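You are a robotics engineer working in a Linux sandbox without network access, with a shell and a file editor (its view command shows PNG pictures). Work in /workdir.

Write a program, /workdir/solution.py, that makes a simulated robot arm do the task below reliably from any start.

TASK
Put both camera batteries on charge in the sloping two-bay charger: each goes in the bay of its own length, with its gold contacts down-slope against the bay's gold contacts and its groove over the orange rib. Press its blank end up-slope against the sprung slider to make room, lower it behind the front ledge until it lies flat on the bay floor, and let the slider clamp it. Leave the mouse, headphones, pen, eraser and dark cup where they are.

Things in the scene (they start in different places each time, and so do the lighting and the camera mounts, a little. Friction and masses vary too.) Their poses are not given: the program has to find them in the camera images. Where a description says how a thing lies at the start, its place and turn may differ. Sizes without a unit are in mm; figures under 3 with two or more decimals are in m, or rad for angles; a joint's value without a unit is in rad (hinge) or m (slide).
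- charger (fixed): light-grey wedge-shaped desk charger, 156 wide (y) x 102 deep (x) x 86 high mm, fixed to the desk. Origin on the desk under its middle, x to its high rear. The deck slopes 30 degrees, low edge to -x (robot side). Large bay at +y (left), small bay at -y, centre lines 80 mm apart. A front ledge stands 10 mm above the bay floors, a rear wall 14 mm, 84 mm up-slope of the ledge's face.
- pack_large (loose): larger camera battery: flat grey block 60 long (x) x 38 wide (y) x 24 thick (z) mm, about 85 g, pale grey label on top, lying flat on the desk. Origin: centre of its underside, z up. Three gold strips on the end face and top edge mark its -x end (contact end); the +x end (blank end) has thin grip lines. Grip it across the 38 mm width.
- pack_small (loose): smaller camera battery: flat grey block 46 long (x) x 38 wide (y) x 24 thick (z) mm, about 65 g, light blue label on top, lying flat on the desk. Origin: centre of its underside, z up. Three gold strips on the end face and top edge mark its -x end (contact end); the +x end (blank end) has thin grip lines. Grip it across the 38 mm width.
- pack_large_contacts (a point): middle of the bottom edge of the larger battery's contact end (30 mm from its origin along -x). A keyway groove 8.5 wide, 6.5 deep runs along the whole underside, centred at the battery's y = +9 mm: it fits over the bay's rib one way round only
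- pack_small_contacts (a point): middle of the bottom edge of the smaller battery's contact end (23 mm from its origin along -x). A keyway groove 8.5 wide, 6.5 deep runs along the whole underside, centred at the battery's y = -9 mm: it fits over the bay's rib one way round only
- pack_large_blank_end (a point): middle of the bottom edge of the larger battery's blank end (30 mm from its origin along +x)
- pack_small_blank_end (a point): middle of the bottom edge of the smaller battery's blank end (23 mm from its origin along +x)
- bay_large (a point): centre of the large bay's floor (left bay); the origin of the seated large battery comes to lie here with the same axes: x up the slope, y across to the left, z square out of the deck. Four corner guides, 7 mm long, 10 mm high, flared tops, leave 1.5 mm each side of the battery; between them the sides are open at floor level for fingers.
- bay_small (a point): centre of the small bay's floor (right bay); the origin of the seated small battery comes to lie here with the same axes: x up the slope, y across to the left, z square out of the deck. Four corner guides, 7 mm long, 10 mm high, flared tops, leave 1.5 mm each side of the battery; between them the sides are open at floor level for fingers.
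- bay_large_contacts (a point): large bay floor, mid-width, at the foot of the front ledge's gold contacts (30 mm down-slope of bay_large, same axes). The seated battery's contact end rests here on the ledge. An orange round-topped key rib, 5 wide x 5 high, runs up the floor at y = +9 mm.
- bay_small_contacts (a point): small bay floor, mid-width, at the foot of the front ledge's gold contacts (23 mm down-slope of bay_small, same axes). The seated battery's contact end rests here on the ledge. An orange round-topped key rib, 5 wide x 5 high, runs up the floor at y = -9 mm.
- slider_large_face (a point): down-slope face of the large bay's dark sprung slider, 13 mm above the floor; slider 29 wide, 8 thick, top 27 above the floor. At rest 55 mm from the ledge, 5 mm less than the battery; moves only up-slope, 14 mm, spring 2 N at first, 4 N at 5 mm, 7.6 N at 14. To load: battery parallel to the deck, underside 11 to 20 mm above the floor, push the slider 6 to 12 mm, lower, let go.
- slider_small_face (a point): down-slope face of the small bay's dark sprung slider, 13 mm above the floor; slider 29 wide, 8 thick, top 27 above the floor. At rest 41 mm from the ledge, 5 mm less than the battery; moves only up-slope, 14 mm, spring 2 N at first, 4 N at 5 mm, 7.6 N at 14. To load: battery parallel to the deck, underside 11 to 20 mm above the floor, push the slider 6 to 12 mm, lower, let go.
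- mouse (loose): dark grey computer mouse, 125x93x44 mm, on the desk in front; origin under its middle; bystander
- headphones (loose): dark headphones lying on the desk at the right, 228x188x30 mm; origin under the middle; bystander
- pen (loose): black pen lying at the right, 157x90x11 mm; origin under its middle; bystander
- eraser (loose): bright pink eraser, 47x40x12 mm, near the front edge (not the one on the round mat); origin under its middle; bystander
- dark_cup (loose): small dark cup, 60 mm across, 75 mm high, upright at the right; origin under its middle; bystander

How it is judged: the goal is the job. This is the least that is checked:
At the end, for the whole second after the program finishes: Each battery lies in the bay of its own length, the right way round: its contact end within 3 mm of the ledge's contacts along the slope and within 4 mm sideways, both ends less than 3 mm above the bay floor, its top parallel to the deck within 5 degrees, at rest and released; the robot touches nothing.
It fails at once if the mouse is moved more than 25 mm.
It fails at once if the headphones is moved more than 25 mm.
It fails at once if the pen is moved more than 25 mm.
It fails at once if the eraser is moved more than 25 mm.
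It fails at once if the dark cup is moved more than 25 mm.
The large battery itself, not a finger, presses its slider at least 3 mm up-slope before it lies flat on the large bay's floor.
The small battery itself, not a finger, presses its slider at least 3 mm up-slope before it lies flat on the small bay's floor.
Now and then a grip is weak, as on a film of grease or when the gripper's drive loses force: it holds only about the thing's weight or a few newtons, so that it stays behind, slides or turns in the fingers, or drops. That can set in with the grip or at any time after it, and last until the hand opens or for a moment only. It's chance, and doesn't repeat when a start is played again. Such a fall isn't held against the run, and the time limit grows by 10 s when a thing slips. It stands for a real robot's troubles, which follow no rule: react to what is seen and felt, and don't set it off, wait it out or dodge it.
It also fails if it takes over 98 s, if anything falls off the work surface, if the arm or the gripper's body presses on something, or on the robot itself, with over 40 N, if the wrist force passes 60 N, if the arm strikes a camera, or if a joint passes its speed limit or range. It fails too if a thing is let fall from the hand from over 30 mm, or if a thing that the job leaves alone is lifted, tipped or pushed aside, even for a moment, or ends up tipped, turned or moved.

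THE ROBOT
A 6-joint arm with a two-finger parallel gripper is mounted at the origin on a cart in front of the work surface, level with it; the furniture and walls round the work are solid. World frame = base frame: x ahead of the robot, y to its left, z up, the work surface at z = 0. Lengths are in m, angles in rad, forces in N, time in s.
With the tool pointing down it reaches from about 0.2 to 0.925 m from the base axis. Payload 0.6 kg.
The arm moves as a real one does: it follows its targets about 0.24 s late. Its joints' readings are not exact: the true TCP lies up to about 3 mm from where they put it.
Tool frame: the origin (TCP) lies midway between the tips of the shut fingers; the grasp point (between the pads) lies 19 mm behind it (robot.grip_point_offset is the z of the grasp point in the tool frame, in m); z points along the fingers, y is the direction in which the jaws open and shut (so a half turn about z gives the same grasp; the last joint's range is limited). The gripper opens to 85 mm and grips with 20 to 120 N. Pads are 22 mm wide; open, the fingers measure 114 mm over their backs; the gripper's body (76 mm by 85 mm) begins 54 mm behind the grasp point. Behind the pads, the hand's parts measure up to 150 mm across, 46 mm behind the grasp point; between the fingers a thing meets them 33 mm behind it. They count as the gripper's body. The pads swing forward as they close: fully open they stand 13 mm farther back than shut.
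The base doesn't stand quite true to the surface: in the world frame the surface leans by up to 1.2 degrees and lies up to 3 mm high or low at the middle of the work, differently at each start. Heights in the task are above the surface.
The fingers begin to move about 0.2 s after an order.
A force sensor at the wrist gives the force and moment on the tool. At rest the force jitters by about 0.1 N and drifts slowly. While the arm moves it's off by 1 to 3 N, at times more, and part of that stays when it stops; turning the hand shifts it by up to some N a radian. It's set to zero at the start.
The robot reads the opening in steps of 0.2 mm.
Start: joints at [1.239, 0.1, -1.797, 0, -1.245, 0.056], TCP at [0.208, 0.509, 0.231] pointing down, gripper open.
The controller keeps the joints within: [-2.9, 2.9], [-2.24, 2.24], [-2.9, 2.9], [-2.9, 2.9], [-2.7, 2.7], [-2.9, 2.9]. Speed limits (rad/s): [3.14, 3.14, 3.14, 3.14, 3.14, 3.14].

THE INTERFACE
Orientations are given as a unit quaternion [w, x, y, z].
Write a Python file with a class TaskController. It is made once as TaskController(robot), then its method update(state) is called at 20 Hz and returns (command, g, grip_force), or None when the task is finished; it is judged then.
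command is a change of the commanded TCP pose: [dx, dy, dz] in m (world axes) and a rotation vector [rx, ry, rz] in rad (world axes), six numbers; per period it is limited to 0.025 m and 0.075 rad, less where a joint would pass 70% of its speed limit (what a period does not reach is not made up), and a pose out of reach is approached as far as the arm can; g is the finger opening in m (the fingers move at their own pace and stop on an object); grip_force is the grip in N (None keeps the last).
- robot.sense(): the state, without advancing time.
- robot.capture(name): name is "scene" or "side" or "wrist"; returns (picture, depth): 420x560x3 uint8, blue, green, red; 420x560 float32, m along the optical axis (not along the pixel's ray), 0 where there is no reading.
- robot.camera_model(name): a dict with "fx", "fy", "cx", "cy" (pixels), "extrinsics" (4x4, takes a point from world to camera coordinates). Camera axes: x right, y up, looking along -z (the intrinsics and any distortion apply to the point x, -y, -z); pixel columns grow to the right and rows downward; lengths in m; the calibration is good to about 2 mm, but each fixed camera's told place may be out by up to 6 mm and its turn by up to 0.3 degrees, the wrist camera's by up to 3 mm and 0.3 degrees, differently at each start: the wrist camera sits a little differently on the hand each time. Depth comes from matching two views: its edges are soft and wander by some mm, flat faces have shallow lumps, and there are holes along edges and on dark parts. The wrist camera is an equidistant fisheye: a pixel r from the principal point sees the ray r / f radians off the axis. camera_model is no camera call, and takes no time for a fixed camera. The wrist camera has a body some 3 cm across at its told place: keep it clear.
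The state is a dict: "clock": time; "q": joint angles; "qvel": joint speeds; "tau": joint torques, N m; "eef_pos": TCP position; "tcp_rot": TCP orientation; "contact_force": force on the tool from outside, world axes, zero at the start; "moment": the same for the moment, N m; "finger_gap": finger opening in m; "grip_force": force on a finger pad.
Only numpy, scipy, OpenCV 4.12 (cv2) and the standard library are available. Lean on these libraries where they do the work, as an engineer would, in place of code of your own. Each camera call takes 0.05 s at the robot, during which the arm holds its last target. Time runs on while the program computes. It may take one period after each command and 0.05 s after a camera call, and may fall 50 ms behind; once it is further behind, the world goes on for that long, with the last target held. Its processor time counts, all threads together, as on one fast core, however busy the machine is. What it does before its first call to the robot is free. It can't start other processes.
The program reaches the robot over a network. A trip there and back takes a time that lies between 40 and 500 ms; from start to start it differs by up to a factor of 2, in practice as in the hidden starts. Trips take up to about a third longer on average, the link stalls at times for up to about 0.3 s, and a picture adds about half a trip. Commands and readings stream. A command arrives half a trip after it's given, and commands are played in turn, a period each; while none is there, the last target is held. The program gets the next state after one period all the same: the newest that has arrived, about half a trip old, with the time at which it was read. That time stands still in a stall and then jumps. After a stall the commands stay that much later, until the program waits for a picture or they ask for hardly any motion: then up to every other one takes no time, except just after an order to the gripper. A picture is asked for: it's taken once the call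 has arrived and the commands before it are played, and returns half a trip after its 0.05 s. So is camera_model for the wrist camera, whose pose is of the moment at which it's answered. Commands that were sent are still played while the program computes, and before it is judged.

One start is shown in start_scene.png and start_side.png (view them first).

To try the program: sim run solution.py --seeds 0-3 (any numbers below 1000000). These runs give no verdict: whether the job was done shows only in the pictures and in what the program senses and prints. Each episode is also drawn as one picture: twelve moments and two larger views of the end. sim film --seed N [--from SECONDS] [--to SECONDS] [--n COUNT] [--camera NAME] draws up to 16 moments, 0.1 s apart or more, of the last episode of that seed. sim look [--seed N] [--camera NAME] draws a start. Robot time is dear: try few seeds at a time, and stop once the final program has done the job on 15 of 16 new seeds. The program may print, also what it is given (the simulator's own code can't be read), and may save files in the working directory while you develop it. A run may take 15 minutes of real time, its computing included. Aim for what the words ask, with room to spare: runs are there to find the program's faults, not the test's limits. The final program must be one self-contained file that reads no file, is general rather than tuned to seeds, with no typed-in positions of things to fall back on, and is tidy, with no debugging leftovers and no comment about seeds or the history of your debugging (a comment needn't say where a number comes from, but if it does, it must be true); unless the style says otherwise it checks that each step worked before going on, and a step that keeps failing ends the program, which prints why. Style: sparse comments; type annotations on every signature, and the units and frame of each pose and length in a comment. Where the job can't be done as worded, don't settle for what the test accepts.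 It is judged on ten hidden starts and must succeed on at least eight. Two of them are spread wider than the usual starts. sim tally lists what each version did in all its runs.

```bash
cd /workdir; ls -la; sim --help; nproc; python3 -c "import numpy,scipy,cv2;print(numpy.__version__,scipy.__version__,cv2.__version__)"
```

View /workdir/start_scene.png

View /workdir/start_side.png

```text
total 620
drwxr-xr-x  3 agent agent   4096 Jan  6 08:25 .
drwxr-xr-x 23 root  root    4096 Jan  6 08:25 ..
drwxr-xr-x  2 agent agent   4096 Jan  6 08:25 pics
-rw-r--r--  1 agent agent 263361 Jan  1  1970 start_scene.png
-rw-r--r--  1 agent agent 356253 Jan  1  1970 start_side.png
usage: sim [-h] {run,look,film,tally} ...

positional arguments:
  {run,look,film,tally}

options:
  -h, --help            show this help message and exit
4
2.3.5 1.16.1 4.12.0
```

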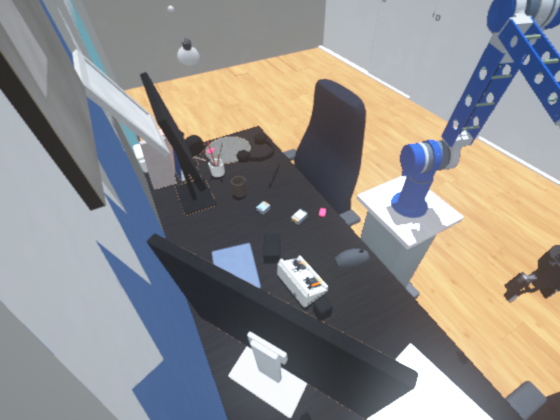

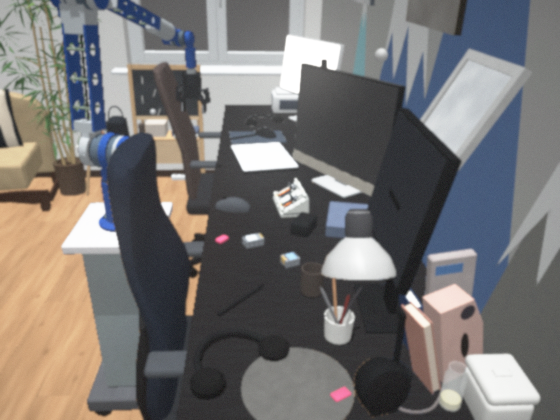

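```bash
cd /workdir; ls pics; for c in run look film tally; do sim $c --help; done
cat > probe.py <<'E'
import numpy as np, pickle, time
class TaskController:
    def __init__(s, robot):
        s.r=robot
        print([a for a in dir(robot) if not a.startswith('_')], robot.grip_point_offset)
        st=robot.sense(); print(st)
        d={'st':st}
        for n in ['scene','side','wrist']:
            d[n]=robot.capture(n); d[n+'m']=robot.camera_model(n); print(n,d[n+'m'],robot.sense()['clock'])
        pickle.dump(d,open('/workdir/d_%d.pkl'%int(time.time()*1000%1e9),'wb'))
    def update(s,st):
        return None
E
sim run probe.py --seeds 0-3; ls
```

```text
usage: sim run [-h] [--seeds SEEDS] [--film] program

positional arguments:
  program

options:
  -h, --help     show this help message and exit
  --seeds SEEDS
  --film
usage: sim look [-h] [--seed SEED] [--camera CAMERA]

options:
  -h, --help       show this help message and exit
  --seed SEED
  --camera CAMERA
usage: sim film [-h] [--seed SEED] [--from START] [--to STOP] [--n N]
                [--camera CAMERA]

options:
  -h, --help       show this help message and exit
  --seed SEED
  --from START
  --to STOP
  --n N
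  --camera CAMERA
usage: sim tally [-h] [program]

positional arguments:
  program

options:
  -h, --help  show this help message and exit
seed 0: ran (2.13 s)
  peaks (forces smoothed over 0.04 s; joint_speed as a share of its limit): {'wrist_N': 0.02, 'joint_speed': 0.0}
  printed:
    ['Unreachable', 'camera_model', 'capture', 'grip_point_offset', 'sense'] -0.0187
    {'clock': 0.0, 'q': array([ 1.23939892e+00,  9.98105864e-02, -1.79841620e+00,  6.73047507e-05,
           -1.24473273e+00,  5.63915842e-02]), 'qvel': array([ 0.00044189, -0.00036336, -0.00096651, -0.00062011, -0.00048752,
           -0.00014639]), 'tau': array([-3.45226615e-02, -1.93296084e+01,  1.39021250e+01, -4.71840539e-01,
           -9.59513710e-03,  3.78021162e-03]), 'eef_pos': array([0.20773469, 0.5085702 , 0.23064164]), 'tcp_rot': array([ 3.87045694e-04,  8.30108987e-01,  5.57600755e-01, -5.64175046e-04]), 'contact_force': array([0., 0., 0.]), 'moment': array([-5.57705091e-05, -7.84708880e-04,  4.74678562e-04]), 'grip_force': 0.0, 'finger_gap': 0.085424}
    scene {'fx': 296.42641823521575, 'fy': 296.42641823521575, 'cx': 286.09833707791165, 'cy': 216.17891030094842, 'extrinsics': array([[-0.87382338,  0.48619905, -0.00657173,  0.50927298],
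           [-0.36435293, -0.64576537,  0.67099481,  0.03717377],
           [ 0.32199324,  0.58872538,  0.74143293, -1.26259856],
           [ 0.        ,  0.        ,  0.        ,  1.        ]])} 0.175
    side {'fx': 481.98889418312837, 'fy': 481.98889418312837, 'cx': 274.23418364403926, 'cy': 215.1611609102722, 'extrinsics': array([[ 0.99622786, -0.08385033, -0.02234229, -0.52153511],
           [ 0.05733893,  0.44282966,  0.89477044, -0.03100134],
           [-0.06513296, -0.89267632,  0.44596713, -1.6345695 ],
           [ 0.        ,  0.        ,  0.        ,  1.        ]])} 0.4083
    wrist {'fx': 325.19226210127806, 'fy': 325.19226210127806, 'cx': 267.0895848155457, 'cy': 210.38890325249713, 'extrinsics': array([[ 9.25951474e-01, -3.77642503e-01, -8.41494434e-05,
             3.11171631e-03],
           [ 3.63527091e-01,  8.91401838e-01, -2.70648882e-01,
            -4.92415490e-01],
           [ 1.02283532e-01,  2.50577141e-01,  9.62678127e-01,
            -5.26878028e-01],
           [ 0.00000000e+00,  0.00000000e+00,  0.00000000e+00,
             1.00000000e+00]])} 0.775
seed 1: ran (2.67 s)
  peaks (forces smoothed over 0.04 s; joint_speed as a share of its limit): {'wrist_N': 0.02, 'joint_speed': 0.0}
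  printed:
    ['Unreachable', 'camera_model', 'capture', 'grip_point_offset', 'sense'] -0.0187
    {'clock': 0.0, 'q': array([ 1.23941500e+00,  1.00318926e-01, -1.79843158e+00,  7.20070390e-05,
           -1.24474423e+00,  5.64019402e-02]), 'qvel': array([ 6.70630618e-05,  1.38674252e-04, -1.18710041e-03, -3.28291798e-04,
            9.62160218e-04,  1.45278845e-03]), 'tau': array([-2.77257347e-01, -1.68308764e+01,  1.40141102e+01, -4.94948286e-01,
            3.20169797e-02,  8.79531168e-03]), 'eef_pos': array([0.20771869, 0.50855495, 0.23035491]), 'tcp_rot': array([ 5.46788270e-04,  8.30107634e-01,  5.57602377e-01, -7.78890610e-04]), 'contact_force': array([0., 0., 0.]), 'moment': array([0.00909522, 0.00606313, 0.00342718]), 'grip_force': 0.0, 'finger_gap': 0.085424}
    scene {'fx': 296.42641823521575, 'fy': 296.42641823521575, 'cx': 286.09833707791165, 'cy': 216.17891030094842, 'extrinsics': array([[-0.89455307,  0.44674742,  0.01384007,  0.54362639],
           [-0.3240194 , -0.66951321,  0.66840368,  0.05625528],
           [ 0.30787373,  0.59343812,  0.74366993, -1.27129916],
           [ 0.        ,  0.        ,  0.        ,  1.        ]])} 0.275
    side {'fx': 481.98889418312837, 'fy': 481.98889418312837, 'cx': 274.23418364403926, 'cy': 215.1611609102722, 'extrinsics': array([[ 9.97300838e-01, -6.83435864e-02, -2.68364159e-02,
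            -5.23743770e-01],
           [ 5.65078143e-02,  4.81054279e-01,  8.74867789e-01,
            -8.67193605e-04],
           [-4.68818296e-02, -8.74022846e-01,  4.83617782e-01,
            -1.64702810e+00],
           [ 0.00000000e+00,  0.00000000e+00,  0.00000000e+00,
             1.00000000e+00]])} 0.625
    wrist {'fx': 325.19226210127806, 'fy': 325.19226210127806, 'cx': 267.0895848155457, 'cy': 210.38890325249713, 'extrinsics': array([[ 9.25955102e-01, -3.77633612e-01, -6.22000948e-05,
             3.10730294e-03],
           [ 3.63468745e-01,  8.91267608e-01, -2.71168807e-01,
            -4.92276050e-01],
           [ 1.02457893e-01,  2.51067532e-01,  9.62531804e-01,
            -5.26844969e-01],
           [ 0.00000000e+00,  0.00000000e+00,  0.00000000e+00,
             1.00000000e+00]])} 1.25
seed 2: ran (2.37 s)
  peaks (forces smoothed over 0.04 s; joint_speed as a share of its limit): {'wrist_N': 0.03, 'joint_speed': 0.0}
  printed:
    ['Unreachable', 'camera_model', 'capture', 'grip_point_offset', 'sense'] -0.0187
    {'clock': 0.0, 'q': array([ 1.23940521e+00,  9.98140821e-02, -1.79841674e+00,  6.52507883e-05,
           -1.24473289e+00,  5.64053154e-02]), 'qvel': array([-0.00020716, -0.00059637,  0.00089818,  0.00072308, -0.00046322,
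           -0.00086203]), 'tau': array([ 2.51104570e-02, -1.94413291e+01,  1.38755839e+01, -4.66236248e-01,
           -1.62071226e-02, -6.81447573e-03]), 'eef_pos': array([0.20773193, 0.508571  , 0.23063953]), 'tcp_rot': array([ 3.89092266e-04,  8.30110876e-01,  5.57597940e-01, -5.65255919e-04]), 'contact_force': array([0., 0., 0.]), 'moment': array([-0.00013962,  0.00132134,  0.00099641]), 'grip_force': 0.0, 'finger_gap': 0.085424}
    scene {'fx': 296.42641823521575, 'fy': 296.42641823521575, 'cx': 286.09833707791165, 'cy': 216.17891030094842, 'extrinsics': array([[-0.89443891,  0.44710256,  0.00885036,  0.52719742],
           [-0.33257691, -0.67829762,  0.65521365,  0.03080443],
           [ 0.29895088,  0.58310516,  0.75539178, -1.25472948],
           [ 0.        ,  0.        ,  0.        ,  1.        ]])} 0.2583
    side {'fx': 481.98889418312837, 'fy': 481.98889418312837, 'cx': 274.23418364403926, 'cy': 215.1611609102722, 'extrinsics': array([[ 0.99700545, -0.076295  , -0.01261751, -0.53753836],
           [ 0.04485048,  0.43757612,  0.89806212, -0.04580302],
           [-0.06299653, -0.89593873,  0.43968765, -1.64127683],
           [ 0.        ,  0.        ,  0.        ,  1.        ]])} 0.525
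    wrist {'fx': 325.19226210127806, 'fy': 325.19226210127806, 'cx': 267.0895848155457, 'cy': 210.38890325249713, 'extrinsics': array([[ 9.25950553e-01, -3.77644763e-01, -8.27992724e-05,
             3.10185629e-03],
           [ 3.63530186e-01,  8.91402234e-01, -2.70643420e-01,
            -4.92421705e-01],
           [ 1.02280878e-01,  2.50572324e-01,  9.62679662e-01,
            -5.26876511e-01],
           [ 0.00000000e+00,  0.00000000e+00,  0.00000000e+00,
             1.00000000e+00]])} 0.9917
seed 3: ran (2.66 s)
  peaks (forces smoothed over 0.04 s; joint_speed as a share of its limit): {'wrist_N': 0.02, 'joint_speed': 0.0}
  printed:
    ['Unreachable', 'camera_model', 'capture', 'grip_point_offset', 'sense'] -0.0187
    {'clock': 0.0, 'q': array([ 1.23938615e+00,  1.00331404e-01, -1.79842182e+00,  5.29348106e-05,
           -1.24472523e+00,  5.63999514e-02]), 'qvel': array([-0.00059912,  0.00054602, -0.00018058,  0.00058901,  0.00064745,
           -0.00076474]), 'tau': array([ 3.18082601e-01, -1.72819179e+01,  1.38847513e+01, -4.21737673e-01,
           -7.64301504e-03, -1.36543089e-03]), 'eef_pos': array([0.2077419 , 0.508557  , 0.23035372]), 'tcp_rot': array([ 5.49061523e-04,  8.30113423e-01,  5.57593773e-01, -7.66954360e-04]), 'contact_force': array([0., 0., 0.]), 'moment': array([-0.00716016,  0.00112148,  0.00545837]), 'grip_force': 0.0, 'finger_gap': 0.085424}
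    scene {'fx': 296.42641823521575, 'fy': 296.42641823521575, 'cx': 286.09833707791165, 'cy': 216.17891030094842, 'extrinsics': array([[-0.89113166,  0.45373787, -0.00251194,  0.51785067],
           [-0.34311968, -0.67023673,  0.65806657,  0.04213991],
           [ 0.29690613,  0.58728585,  0.75295557, -1.26456073],
           [ 0.        ,  0.        ,  0.        ,  1.        ]])} 0.275
    side {'fx': 481.98889418312837, 'fy': 481.98889418312837, 'cx': 274.23418364403926, 'cy': 215.1611609102722, 'extrinsics': array([[ 0.99645633, -0.07127096,  0.04466814, -0.53759606],
           [-0.00658904,  0.46328261,  0.8861861 ,  0.01843366],
           [-0.0838533 , -0.88334007,  0.46117128, -1.63112497],
           [ 0.        ,  0.        ,  0.        ,  1.        ]])} 0.6
    wrist {'fx': 325.19226210127806, 'fy': 325.19226210127806, 'cx': 267.0895848155457, 'cy': 210.38890325249713, 'extrinsics': array([[ 9.25946100e-01, -3.77655688e-01, -4.18411031e-05,
             3.09253961e-03],
           [ 3.63496426e-01,  8.91260094e-01, -2.71156401e-01,
            -4.92290765e-01],
           [ 1.02441048e-01,  2.51061003e-01,  9.62535300e-01,
            -5.26841421e-01],
           [ 0.00000000e+00,  0.00000000e+00,  0.00000000e+00,
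             1.00000000e+00]])} 1.2583
4 run
d_223941481.pkl
d_223941803.pkl
d_223941830.pkl
d_223941946.pkl
pics
probe.py
start_scene.png
start_side.png
```

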